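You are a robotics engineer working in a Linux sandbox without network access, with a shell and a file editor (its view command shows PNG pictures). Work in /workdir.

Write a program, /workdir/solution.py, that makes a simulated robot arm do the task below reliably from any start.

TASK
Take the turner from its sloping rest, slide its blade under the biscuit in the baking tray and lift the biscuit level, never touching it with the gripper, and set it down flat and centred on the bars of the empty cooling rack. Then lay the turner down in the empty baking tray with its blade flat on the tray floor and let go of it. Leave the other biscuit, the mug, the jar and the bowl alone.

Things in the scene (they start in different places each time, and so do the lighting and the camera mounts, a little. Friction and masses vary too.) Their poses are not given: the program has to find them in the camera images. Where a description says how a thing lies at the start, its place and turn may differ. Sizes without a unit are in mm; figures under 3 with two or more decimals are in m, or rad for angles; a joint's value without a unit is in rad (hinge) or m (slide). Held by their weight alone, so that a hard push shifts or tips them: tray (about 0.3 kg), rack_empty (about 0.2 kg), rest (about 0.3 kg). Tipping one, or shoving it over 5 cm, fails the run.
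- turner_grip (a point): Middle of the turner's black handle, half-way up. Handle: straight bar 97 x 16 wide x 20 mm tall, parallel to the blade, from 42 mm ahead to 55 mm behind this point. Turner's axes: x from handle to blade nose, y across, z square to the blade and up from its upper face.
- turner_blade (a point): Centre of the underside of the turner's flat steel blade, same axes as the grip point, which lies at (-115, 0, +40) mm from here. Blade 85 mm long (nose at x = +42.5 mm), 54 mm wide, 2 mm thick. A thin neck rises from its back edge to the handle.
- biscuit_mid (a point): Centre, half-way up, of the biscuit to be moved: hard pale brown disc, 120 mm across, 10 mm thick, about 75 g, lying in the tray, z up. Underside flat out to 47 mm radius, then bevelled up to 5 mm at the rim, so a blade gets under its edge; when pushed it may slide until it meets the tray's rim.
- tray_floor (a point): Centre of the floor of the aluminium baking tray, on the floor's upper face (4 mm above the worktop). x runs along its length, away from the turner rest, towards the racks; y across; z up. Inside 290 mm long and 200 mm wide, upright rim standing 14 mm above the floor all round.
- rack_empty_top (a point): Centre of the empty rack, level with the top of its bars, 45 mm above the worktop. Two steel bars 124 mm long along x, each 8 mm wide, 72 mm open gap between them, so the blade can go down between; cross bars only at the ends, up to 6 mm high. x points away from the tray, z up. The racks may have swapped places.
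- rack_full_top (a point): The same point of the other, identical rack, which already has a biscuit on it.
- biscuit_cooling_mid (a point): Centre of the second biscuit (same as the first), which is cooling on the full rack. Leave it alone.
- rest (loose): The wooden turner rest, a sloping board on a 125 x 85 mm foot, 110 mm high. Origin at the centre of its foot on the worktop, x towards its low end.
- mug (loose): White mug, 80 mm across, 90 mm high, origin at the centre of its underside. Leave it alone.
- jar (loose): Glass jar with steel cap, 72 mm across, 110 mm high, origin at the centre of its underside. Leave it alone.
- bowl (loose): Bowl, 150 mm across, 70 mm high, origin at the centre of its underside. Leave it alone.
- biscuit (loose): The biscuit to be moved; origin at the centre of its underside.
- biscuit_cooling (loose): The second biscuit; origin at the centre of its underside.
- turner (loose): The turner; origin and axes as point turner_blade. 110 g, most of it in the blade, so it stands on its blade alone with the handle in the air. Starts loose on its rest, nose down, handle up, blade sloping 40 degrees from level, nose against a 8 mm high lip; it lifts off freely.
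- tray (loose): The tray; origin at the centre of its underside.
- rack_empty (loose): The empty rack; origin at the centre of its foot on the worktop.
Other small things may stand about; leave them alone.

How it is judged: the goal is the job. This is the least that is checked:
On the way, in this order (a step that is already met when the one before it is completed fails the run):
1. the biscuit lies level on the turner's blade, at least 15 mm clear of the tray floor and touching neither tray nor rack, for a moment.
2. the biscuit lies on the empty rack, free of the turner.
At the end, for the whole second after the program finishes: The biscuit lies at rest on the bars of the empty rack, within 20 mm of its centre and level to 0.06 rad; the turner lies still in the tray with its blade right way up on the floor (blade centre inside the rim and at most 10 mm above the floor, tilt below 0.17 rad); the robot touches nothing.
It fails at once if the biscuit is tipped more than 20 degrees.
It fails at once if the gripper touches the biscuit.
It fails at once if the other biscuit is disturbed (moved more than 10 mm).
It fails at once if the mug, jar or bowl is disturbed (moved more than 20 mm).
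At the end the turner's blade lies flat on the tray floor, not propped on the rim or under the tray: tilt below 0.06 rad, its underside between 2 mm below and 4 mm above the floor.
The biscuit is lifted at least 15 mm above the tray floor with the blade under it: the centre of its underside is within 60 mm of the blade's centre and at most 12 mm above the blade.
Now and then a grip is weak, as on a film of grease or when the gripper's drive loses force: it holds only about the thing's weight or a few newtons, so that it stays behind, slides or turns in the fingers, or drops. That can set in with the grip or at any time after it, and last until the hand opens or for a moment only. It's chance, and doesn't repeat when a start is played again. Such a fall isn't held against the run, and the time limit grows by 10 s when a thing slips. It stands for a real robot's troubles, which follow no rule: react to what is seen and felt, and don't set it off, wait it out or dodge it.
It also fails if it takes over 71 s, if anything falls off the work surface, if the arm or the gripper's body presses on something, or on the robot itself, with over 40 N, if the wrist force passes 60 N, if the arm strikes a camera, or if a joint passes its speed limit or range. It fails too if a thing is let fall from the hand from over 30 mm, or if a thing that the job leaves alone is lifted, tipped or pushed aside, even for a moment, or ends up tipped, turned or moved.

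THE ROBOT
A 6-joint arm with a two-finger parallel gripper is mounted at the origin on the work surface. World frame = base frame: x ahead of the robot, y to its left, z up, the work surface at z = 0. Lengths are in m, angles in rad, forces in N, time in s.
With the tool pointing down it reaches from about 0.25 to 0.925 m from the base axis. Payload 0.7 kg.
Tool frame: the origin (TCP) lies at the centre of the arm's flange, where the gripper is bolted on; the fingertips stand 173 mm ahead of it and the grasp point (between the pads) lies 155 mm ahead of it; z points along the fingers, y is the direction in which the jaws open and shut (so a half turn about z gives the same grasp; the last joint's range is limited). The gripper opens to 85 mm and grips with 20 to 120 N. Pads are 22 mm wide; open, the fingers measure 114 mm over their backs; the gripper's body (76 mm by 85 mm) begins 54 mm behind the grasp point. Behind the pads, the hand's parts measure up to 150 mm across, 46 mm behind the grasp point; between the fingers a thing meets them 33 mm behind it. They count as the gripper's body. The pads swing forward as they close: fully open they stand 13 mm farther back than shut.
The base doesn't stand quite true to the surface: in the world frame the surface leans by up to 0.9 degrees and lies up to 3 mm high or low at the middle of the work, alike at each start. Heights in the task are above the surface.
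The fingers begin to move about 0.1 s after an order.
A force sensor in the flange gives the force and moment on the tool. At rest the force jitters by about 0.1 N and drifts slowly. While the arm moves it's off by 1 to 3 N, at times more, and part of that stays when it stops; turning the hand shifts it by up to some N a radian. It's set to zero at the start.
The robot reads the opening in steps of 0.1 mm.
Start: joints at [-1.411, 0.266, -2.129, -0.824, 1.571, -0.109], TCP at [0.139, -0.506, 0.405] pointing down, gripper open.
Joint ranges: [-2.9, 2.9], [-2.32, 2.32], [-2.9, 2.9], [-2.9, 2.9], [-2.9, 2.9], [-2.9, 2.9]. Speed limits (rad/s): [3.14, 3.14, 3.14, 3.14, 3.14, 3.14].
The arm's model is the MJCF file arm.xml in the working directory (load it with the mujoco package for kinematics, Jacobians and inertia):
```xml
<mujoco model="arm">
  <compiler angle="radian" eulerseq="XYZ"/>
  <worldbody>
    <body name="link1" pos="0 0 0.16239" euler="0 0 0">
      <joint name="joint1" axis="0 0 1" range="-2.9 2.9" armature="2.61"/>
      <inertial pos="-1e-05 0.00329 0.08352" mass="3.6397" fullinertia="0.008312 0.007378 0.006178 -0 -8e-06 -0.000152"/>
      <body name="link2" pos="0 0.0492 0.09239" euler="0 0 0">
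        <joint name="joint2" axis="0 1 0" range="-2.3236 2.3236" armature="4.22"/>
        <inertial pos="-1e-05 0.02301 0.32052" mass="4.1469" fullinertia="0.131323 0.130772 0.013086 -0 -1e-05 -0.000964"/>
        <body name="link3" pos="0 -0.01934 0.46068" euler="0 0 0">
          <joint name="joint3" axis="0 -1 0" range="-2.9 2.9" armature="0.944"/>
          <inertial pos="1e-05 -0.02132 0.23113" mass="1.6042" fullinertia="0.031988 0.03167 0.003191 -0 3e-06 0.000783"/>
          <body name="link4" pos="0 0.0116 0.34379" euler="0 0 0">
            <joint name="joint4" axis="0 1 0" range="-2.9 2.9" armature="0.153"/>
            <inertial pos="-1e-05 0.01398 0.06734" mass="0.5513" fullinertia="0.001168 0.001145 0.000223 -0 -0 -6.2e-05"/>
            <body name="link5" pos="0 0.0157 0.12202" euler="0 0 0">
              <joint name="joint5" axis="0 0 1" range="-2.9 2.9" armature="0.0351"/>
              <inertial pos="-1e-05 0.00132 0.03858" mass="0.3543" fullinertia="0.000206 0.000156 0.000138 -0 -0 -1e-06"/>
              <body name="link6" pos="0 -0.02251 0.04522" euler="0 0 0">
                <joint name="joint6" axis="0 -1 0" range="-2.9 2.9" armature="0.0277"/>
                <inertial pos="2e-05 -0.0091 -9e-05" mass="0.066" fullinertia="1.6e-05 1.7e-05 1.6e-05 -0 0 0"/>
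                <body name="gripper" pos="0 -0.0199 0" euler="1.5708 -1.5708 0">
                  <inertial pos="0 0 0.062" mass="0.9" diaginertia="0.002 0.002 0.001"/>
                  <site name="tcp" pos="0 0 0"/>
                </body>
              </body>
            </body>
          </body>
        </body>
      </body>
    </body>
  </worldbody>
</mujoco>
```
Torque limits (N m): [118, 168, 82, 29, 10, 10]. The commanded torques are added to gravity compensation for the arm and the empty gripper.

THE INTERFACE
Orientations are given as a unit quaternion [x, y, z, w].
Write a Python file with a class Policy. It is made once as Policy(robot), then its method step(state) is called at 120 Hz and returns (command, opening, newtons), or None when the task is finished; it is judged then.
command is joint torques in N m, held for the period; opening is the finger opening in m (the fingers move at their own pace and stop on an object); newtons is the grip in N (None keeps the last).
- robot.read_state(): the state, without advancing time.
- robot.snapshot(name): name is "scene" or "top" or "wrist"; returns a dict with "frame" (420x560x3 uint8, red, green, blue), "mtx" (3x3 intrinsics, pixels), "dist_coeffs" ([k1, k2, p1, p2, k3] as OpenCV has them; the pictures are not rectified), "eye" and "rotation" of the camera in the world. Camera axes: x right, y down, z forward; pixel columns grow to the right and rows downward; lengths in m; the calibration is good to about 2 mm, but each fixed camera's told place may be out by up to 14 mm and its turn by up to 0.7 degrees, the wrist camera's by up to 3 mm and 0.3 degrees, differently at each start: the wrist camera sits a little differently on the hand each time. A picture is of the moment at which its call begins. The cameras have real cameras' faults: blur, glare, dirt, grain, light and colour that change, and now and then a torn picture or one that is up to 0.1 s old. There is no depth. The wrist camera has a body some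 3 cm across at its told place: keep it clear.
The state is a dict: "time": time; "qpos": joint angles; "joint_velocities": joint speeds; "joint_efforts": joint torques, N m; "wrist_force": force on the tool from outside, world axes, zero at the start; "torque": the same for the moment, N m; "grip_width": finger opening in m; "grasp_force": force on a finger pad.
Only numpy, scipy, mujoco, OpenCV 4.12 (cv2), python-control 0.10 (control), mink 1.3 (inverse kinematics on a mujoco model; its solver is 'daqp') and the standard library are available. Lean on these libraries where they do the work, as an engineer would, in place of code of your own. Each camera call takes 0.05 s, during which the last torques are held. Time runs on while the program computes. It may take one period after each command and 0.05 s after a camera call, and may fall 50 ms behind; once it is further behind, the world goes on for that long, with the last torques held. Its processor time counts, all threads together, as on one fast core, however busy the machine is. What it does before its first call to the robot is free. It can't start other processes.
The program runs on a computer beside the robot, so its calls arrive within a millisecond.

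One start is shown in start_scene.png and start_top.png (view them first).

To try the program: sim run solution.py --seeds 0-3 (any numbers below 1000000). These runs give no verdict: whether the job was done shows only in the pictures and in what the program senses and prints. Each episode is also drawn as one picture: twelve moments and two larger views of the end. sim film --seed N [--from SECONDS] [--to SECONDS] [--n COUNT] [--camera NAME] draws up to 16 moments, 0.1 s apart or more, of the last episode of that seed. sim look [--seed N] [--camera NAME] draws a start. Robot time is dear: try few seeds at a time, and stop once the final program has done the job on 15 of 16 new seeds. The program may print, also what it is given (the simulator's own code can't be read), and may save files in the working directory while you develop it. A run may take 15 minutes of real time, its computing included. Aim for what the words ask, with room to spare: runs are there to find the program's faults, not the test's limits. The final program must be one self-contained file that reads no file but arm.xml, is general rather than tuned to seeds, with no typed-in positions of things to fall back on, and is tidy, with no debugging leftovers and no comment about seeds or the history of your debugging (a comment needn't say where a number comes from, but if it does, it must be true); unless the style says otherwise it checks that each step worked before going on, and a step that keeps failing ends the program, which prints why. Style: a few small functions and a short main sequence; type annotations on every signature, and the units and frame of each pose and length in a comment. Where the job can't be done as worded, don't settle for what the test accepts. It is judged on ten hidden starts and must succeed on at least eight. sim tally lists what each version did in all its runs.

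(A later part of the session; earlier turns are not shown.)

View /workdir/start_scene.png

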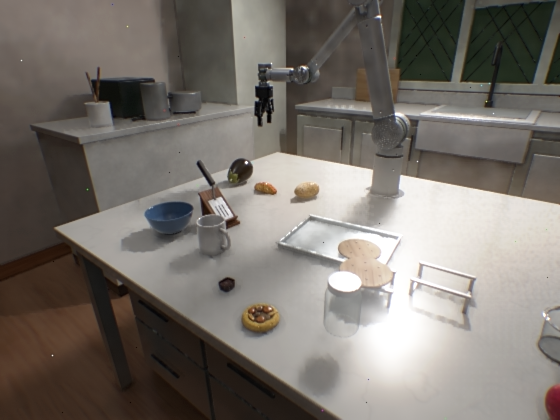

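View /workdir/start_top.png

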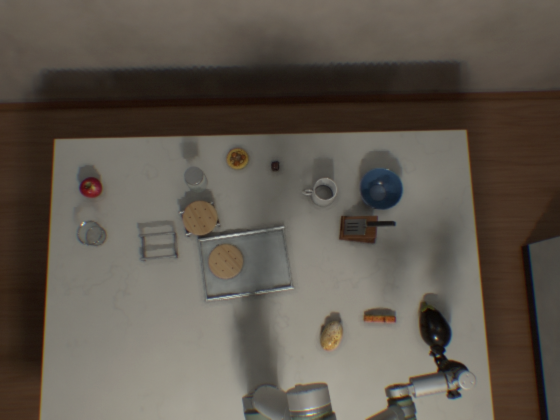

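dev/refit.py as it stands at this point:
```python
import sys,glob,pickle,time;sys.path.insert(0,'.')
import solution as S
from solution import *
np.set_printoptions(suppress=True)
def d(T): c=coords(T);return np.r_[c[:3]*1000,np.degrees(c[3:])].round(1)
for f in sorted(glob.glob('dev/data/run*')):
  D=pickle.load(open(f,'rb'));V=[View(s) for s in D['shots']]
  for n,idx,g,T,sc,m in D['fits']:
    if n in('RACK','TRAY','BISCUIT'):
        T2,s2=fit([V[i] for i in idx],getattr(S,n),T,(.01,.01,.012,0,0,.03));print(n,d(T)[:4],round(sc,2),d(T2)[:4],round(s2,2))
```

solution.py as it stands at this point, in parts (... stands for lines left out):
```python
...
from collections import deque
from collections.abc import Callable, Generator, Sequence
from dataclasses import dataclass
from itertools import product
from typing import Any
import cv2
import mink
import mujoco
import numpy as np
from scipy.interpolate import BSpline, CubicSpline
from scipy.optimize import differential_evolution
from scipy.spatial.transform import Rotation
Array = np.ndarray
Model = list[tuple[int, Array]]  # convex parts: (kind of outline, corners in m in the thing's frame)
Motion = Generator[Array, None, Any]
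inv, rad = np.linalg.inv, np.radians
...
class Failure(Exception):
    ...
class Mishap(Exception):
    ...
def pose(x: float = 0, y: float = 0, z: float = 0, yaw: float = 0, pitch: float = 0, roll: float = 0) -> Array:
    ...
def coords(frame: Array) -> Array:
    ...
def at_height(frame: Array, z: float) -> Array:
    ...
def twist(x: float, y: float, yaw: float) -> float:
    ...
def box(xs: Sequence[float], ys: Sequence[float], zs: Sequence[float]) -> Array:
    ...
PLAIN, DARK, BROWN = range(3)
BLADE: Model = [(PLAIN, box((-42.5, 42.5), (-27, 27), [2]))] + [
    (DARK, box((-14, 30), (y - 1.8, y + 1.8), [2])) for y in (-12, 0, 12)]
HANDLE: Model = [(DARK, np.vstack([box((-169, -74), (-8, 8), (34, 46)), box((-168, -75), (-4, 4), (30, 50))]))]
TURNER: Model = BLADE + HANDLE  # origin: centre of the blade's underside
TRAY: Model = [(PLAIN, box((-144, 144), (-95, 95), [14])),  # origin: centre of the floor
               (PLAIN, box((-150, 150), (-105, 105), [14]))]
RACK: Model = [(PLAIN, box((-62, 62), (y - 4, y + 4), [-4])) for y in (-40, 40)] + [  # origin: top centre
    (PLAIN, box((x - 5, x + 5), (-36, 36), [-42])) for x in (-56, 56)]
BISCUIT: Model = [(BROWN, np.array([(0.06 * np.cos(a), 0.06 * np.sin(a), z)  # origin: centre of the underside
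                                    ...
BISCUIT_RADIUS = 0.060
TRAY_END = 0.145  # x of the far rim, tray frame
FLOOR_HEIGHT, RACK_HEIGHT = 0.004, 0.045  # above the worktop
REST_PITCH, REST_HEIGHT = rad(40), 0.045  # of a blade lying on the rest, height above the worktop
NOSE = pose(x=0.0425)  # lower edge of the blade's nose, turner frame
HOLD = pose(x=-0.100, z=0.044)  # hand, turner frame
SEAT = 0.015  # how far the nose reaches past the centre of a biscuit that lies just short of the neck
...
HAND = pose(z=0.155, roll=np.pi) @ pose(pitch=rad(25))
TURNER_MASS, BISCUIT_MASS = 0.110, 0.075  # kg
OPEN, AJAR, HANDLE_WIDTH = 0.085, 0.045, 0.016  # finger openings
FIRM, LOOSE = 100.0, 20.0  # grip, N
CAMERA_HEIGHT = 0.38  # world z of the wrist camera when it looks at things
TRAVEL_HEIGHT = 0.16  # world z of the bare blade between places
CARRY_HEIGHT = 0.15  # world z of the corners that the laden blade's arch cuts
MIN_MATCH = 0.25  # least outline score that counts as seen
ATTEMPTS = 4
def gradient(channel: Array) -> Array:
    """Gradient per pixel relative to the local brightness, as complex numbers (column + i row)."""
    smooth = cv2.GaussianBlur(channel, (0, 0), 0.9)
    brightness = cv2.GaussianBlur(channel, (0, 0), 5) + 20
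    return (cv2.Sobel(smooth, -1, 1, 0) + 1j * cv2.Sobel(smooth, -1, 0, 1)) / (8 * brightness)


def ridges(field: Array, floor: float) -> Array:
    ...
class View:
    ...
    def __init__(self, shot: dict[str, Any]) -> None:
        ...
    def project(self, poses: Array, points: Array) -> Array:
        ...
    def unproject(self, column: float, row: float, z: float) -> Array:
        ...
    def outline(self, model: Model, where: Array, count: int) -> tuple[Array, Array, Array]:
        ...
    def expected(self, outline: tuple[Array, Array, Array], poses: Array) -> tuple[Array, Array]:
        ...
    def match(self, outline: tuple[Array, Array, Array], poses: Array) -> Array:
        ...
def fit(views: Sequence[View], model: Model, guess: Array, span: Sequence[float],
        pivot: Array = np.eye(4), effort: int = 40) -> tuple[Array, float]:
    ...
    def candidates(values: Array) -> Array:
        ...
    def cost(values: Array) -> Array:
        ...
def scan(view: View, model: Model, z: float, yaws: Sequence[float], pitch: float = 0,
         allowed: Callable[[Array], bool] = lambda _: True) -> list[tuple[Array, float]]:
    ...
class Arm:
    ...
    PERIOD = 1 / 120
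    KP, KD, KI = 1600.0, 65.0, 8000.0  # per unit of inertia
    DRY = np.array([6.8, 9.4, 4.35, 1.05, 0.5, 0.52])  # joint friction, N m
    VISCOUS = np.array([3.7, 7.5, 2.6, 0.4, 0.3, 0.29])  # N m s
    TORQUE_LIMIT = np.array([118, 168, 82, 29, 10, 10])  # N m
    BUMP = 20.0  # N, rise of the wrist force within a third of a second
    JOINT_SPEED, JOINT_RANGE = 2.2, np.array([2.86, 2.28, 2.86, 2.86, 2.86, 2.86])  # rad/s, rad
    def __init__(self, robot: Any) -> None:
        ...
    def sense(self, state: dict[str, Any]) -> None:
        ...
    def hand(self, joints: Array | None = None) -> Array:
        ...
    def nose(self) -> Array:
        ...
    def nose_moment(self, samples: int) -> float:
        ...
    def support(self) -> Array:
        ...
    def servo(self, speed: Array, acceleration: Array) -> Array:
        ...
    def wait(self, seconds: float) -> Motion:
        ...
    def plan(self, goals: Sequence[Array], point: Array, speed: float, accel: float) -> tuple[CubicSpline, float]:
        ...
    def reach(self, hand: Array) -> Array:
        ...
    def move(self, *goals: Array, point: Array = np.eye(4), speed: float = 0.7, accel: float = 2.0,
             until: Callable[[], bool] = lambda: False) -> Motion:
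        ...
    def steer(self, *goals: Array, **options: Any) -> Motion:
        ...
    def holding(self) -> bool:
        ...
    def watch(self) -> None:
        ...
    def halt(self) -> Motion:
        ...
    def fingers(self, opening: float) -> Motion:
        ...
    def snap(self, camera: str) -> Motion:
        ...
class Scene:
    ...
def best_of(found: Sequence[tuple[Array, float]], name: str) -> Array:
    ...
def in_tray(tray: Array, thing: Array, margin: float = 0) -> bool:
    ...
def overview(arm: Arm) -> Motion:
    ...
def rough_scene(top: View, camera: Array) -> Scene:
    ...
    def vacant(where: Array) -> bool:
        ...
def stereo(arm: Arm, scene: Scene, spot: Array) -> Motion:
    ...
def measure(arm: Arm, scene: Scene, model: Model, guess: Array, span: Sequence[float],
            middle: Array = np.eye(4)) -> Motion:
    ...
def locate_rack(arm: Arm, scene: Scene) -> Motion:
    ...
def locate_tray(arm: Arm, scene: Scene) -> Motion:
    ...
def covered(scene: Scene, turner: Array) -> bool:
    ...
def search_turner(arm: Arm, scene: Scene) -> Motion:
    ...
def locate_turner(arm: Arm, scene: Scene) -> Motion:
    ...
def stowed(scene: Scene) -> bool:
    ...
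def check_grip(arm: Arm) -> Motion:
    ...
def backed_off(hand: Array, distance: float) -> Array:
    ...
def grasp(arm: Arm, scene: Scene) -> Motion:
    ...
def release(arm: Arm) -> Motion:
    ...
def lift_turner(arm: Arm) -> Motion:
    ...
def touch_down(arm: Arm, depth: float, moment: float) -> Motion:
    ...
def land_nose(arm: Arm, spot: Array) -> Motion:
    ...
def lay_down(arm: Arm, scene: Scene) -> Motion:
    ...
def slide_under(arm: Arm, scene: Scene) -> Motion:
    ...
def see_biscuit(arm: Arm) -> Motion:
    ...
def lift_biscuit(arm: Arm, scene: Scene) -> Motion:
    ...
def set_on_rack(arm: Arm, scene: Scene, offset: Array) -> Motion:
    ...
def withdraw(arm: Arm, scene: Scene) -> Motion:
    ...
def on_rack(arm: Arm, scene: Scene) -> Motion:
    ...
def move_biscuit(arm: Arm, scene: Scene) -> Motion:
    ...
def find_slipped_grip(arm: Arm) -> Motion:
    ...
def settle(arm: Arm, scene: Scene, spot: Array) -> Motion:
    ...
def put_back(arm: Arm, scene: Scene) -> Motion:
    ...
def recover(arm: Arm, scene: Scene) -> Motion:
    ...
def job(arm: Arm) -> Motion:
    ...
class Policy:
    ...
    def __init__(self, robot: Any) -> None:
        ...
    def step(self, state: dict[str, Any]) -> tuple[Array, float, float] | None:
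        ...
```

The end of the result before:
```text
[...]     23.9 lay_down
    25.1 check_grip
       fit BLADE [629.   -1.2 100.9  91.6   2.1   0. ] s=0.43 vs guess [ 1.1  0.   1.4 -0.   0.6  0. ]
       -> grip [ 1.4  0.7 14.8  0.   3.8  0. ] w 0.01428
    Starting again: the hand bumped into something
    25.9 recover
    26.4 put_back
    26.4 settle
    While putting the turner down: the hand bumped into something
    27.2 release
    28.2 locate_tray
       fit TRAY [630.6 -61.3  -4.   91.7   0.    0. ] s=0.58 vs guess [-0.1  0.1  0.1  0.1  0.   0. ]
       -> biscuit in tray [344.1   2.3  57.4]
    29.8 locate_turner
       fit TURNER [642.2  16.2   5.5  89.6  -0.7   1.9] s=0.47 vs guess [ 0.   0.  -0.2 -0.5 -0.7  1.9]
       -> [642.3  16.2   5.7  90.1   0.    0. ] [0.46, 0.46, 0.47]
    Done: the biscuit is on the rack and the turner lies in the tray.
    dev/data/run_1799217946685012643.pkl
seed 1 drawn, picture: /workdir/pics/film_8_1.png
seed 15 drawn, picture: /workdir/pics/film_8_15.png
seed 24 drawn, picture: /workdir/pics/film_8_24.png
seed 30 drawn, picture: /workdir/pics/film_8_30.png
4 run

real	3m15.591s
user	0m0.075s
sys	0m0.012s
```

```bash
cd /workdir; python dev/show.py 6176703456; cp m.png m1.png; cp p.png p1.png; python dev/show.py 6480932754 14 30
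```

View /workdir/m1.png

View /workdir/m.png

View /workdir/p.png

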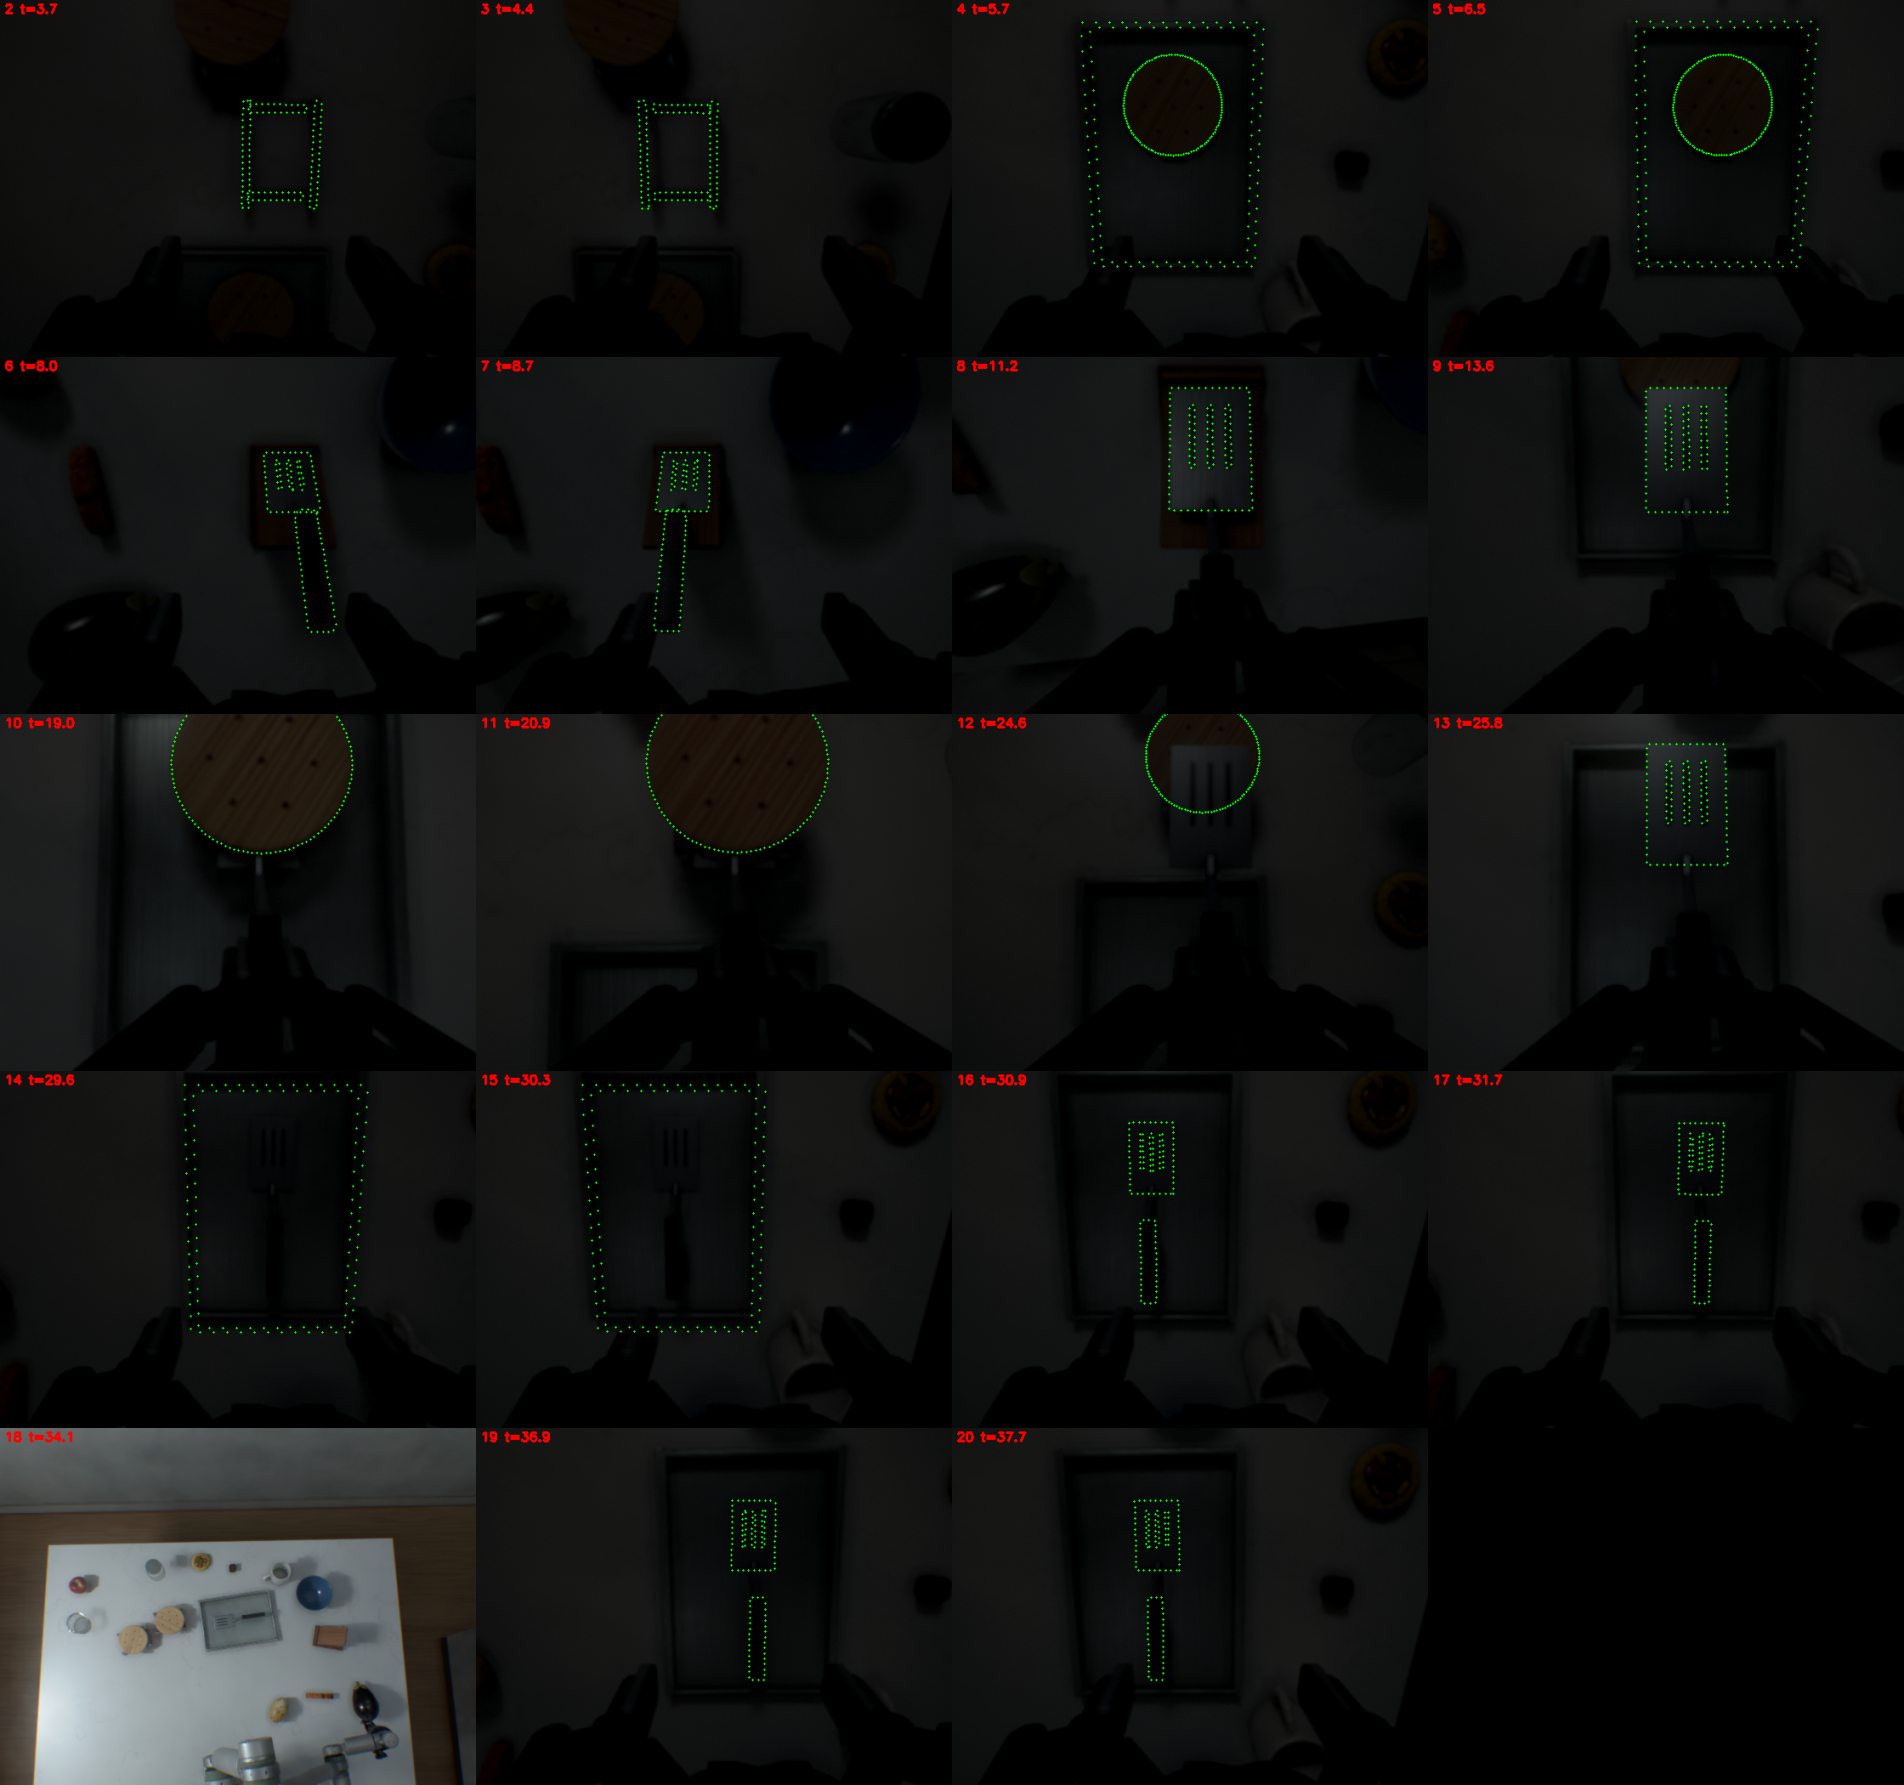

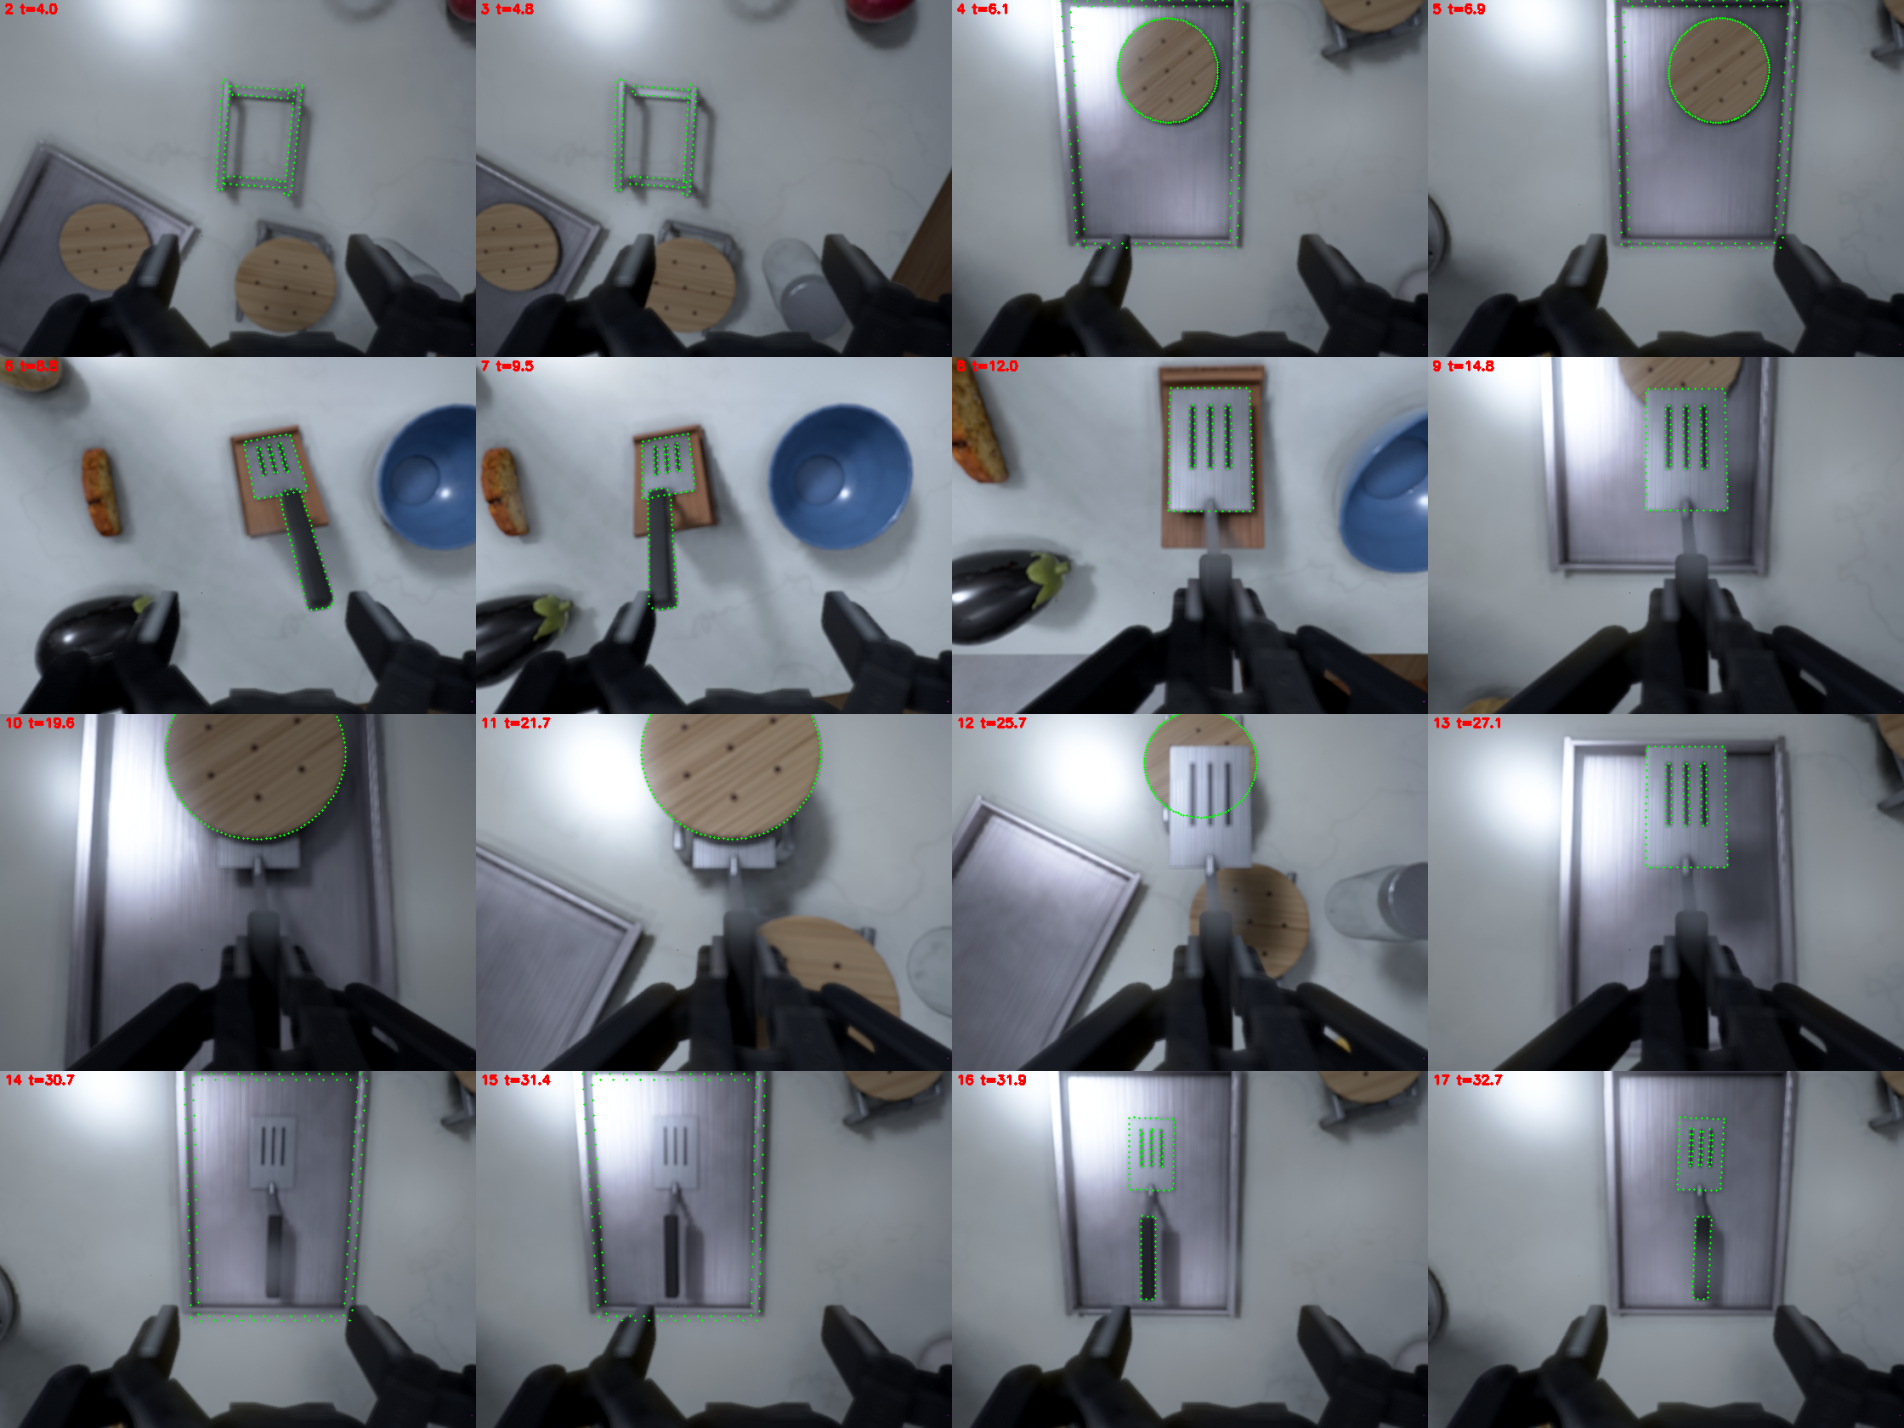

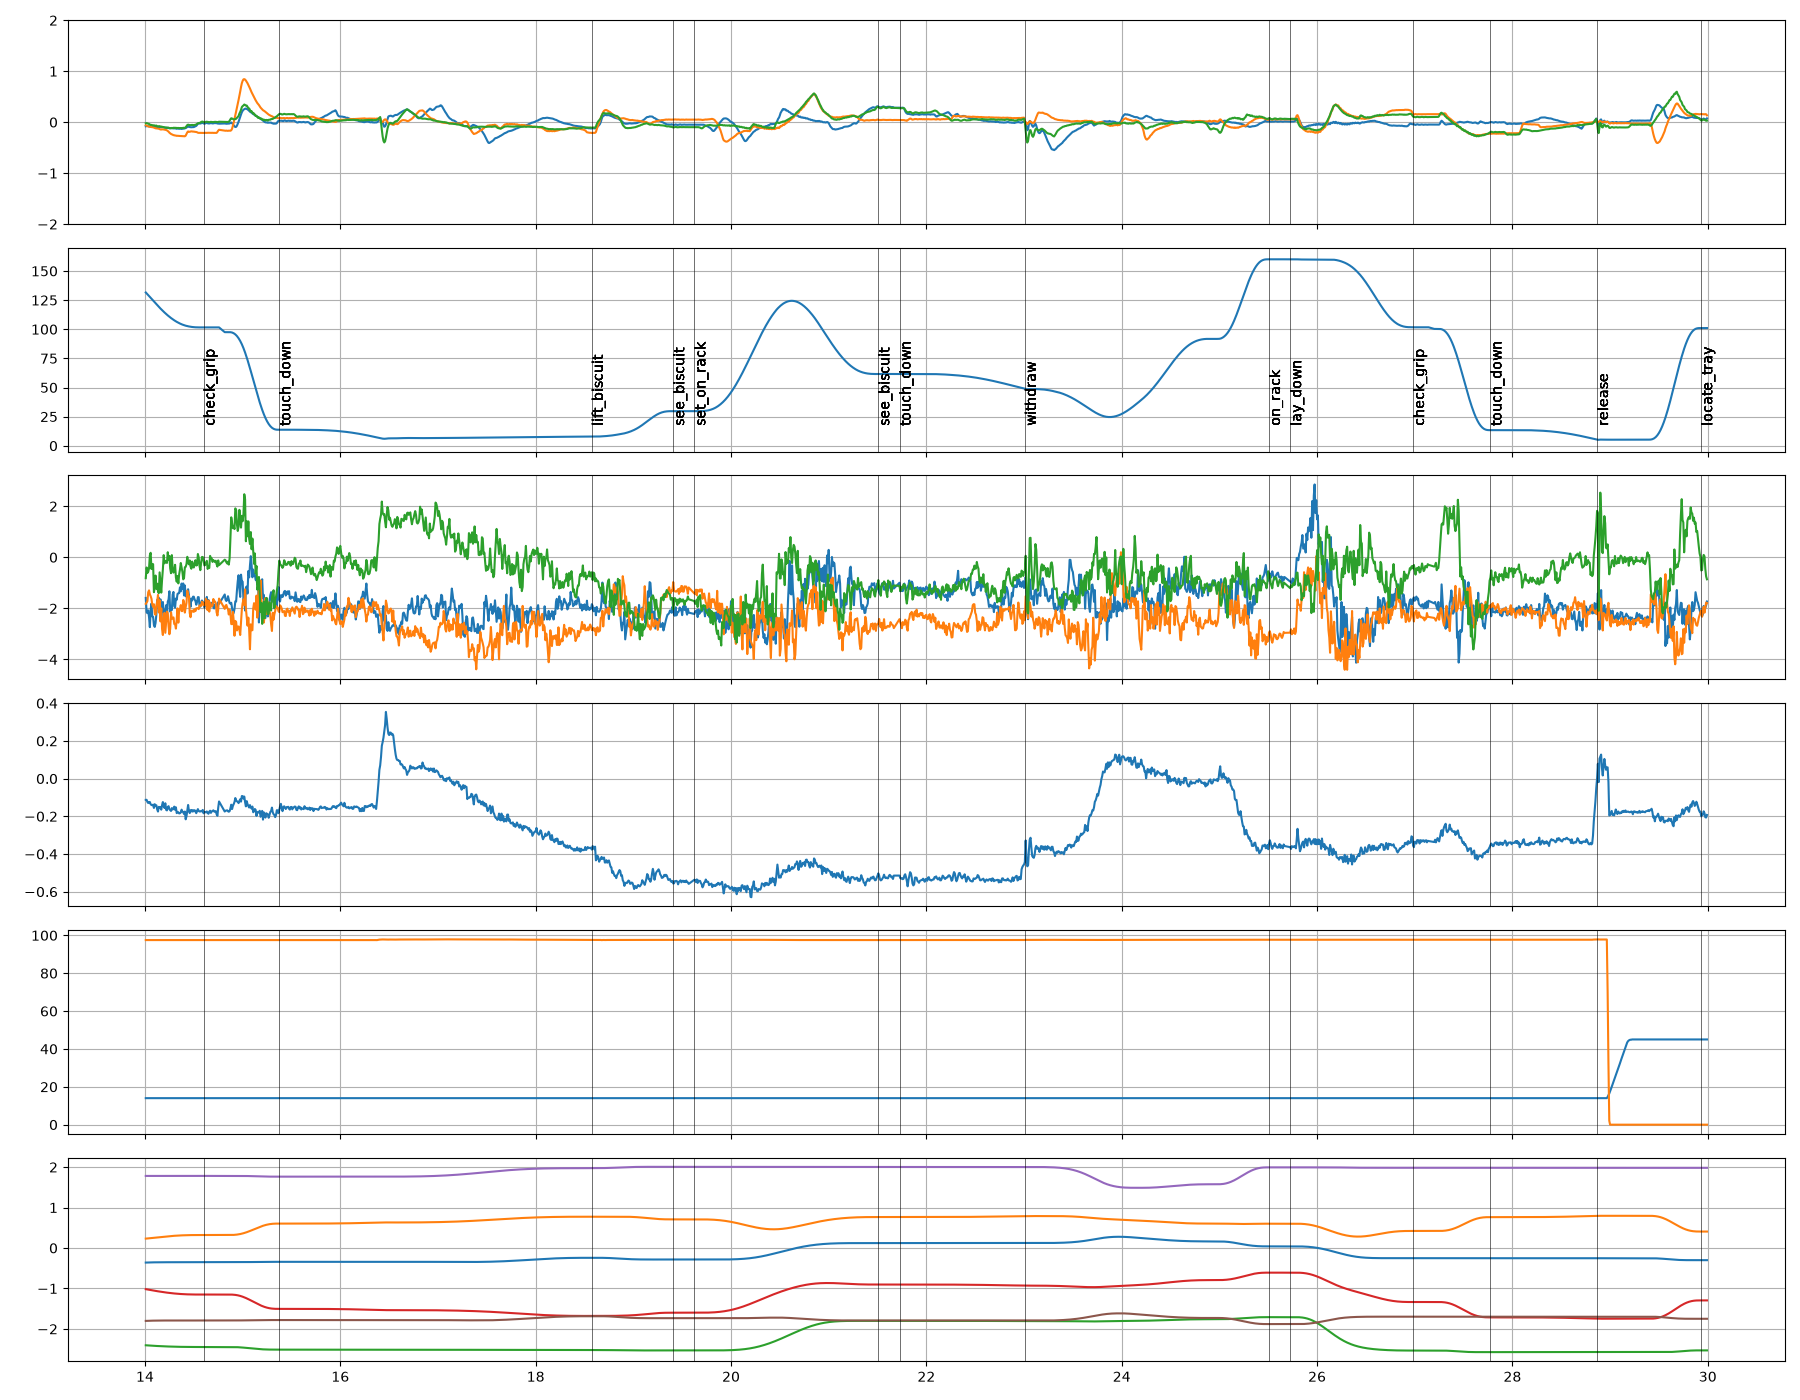

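```bash
cd /workdir; cat > dev/t4.py <<'E'
import sys,glob,pickle,time;sys.path.insert(0,'.')
from solution import *
np.set_printoptions(suppress=True)
def d(T): c=coords(T);return np.r_[c[:3]*1000,np.degrees(c[3:])].round(1)
def ortho(s,T,xr,yr,z=0,k=1.6):
    img=cv2.undistort(s['frame'],s['mtx'],s['dist_coeffs']);img=cv2.convertScaleAbs(img,alpha=120/img.mean())
    X,Y=np.meshgrid(np.arange(xr[0],xr[1],1/k),np.arange(yr[1],yr[0],-1/k));uv=View(s).project(T,np.c_[X.ravel(),Y.ravel(),X.ravel()*0+z]/1000).reshape(X.shape)
    im=cv2.remap(img[...,::-1].copy(),uv.real.copy(),uv.imag.copy(),cv2.INTER_CUBIC)
    for x in(-145,-70,0,70,145):
        for y in(-100,-50,0,50,100):cv2.circle(im,(int((x-xr[0])*k),int((yr[1]-y)*k)),1,(0,0,255),-1)
    return im
ims=[]
for f in sorted(glob.glob('dev/data/run*'))[-int(sys.argv[1]):]:
  D=pickle.load(open(f,'rb'));z=[x for x in D['fits'] if x[0]=='BISCUIT'][0][3][2,3];tr=[x for x in D['fits'] if x[0]=='TRAY']
  row=[]
  for n,idx,g,T,sc,m in(tr[1],tr[-1]):
    V=[View(D['shots'][i]) for i in idx]
    T2,s2=fit(V,TRAY,at_height(T,z),(.03,.03,0,0,0,.05),effort=60);print(f[-10:],d(T)[:4],round(sc,2),d(T2)[:4],round(s2,2))
    row+=[ortho(D['shots'][i],T2,(-175,175),(-125,125),14) for i in (idx if not row else idx[:1])]
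  ims.append(np.hstack(row))
cv2.imwrite('m.png',np.vstack(ims))
E
sed -i 's/brightness = cv2.GaussianBlur(channel, (0, 0), 5) + 20/brightness = cv2.GaussianBlur(channel, (0, 0), 5) + 0.15 * float(channel.mean()) + 1/' solution.py
python dev/t4.py 5
```

View /workdir/m.png

```text
622997.pkl [482.9  28.3   1.9  81.8] 0.61 [481.6  26.6   6.4  82.1] 0.55
622997.pkl [482.9  28.3   1.9  81.8] 0.61 [481.6  26.6   6.4  82.1] 0.55
571440.pkl [480.6 -31.5  -7.   90.2] 0.58 [478.5 -34.    3.9  90.5] 0.5
571440.pkl [480.6 -38.7  -8.3  90.5] 0.53 [478.4 -26.    3.9  90.2] 0.44
703456.pkl [598.7 -66.1   5.5  97.7] 0.55 [598.8 -66.3   5.1  97.8] 0.61
703456.pkl [601.5 -85.6   6.2  97.8] 0.48 [591.4 -87.    5.1  97.7] 0.54
932754.pkl [434.6  72.7   1.6  82.2] 0.56 [434.1  69.4   4.   82.2] 0.55
932754.pkl [433.9  66.7   1.9  82.3] 0.55 [434.3  70.6   4.   82.3] 0.52
012643.pkl [630.5 -60.   -1.7  91.6] 0.61 [629.2 -63.3   4.6  91.7] 0.56
012643.pkl [630.6 -61.3  -4.   91.7] 0.58 [629.2 -64.7   4.6  91.6] 0.55
```

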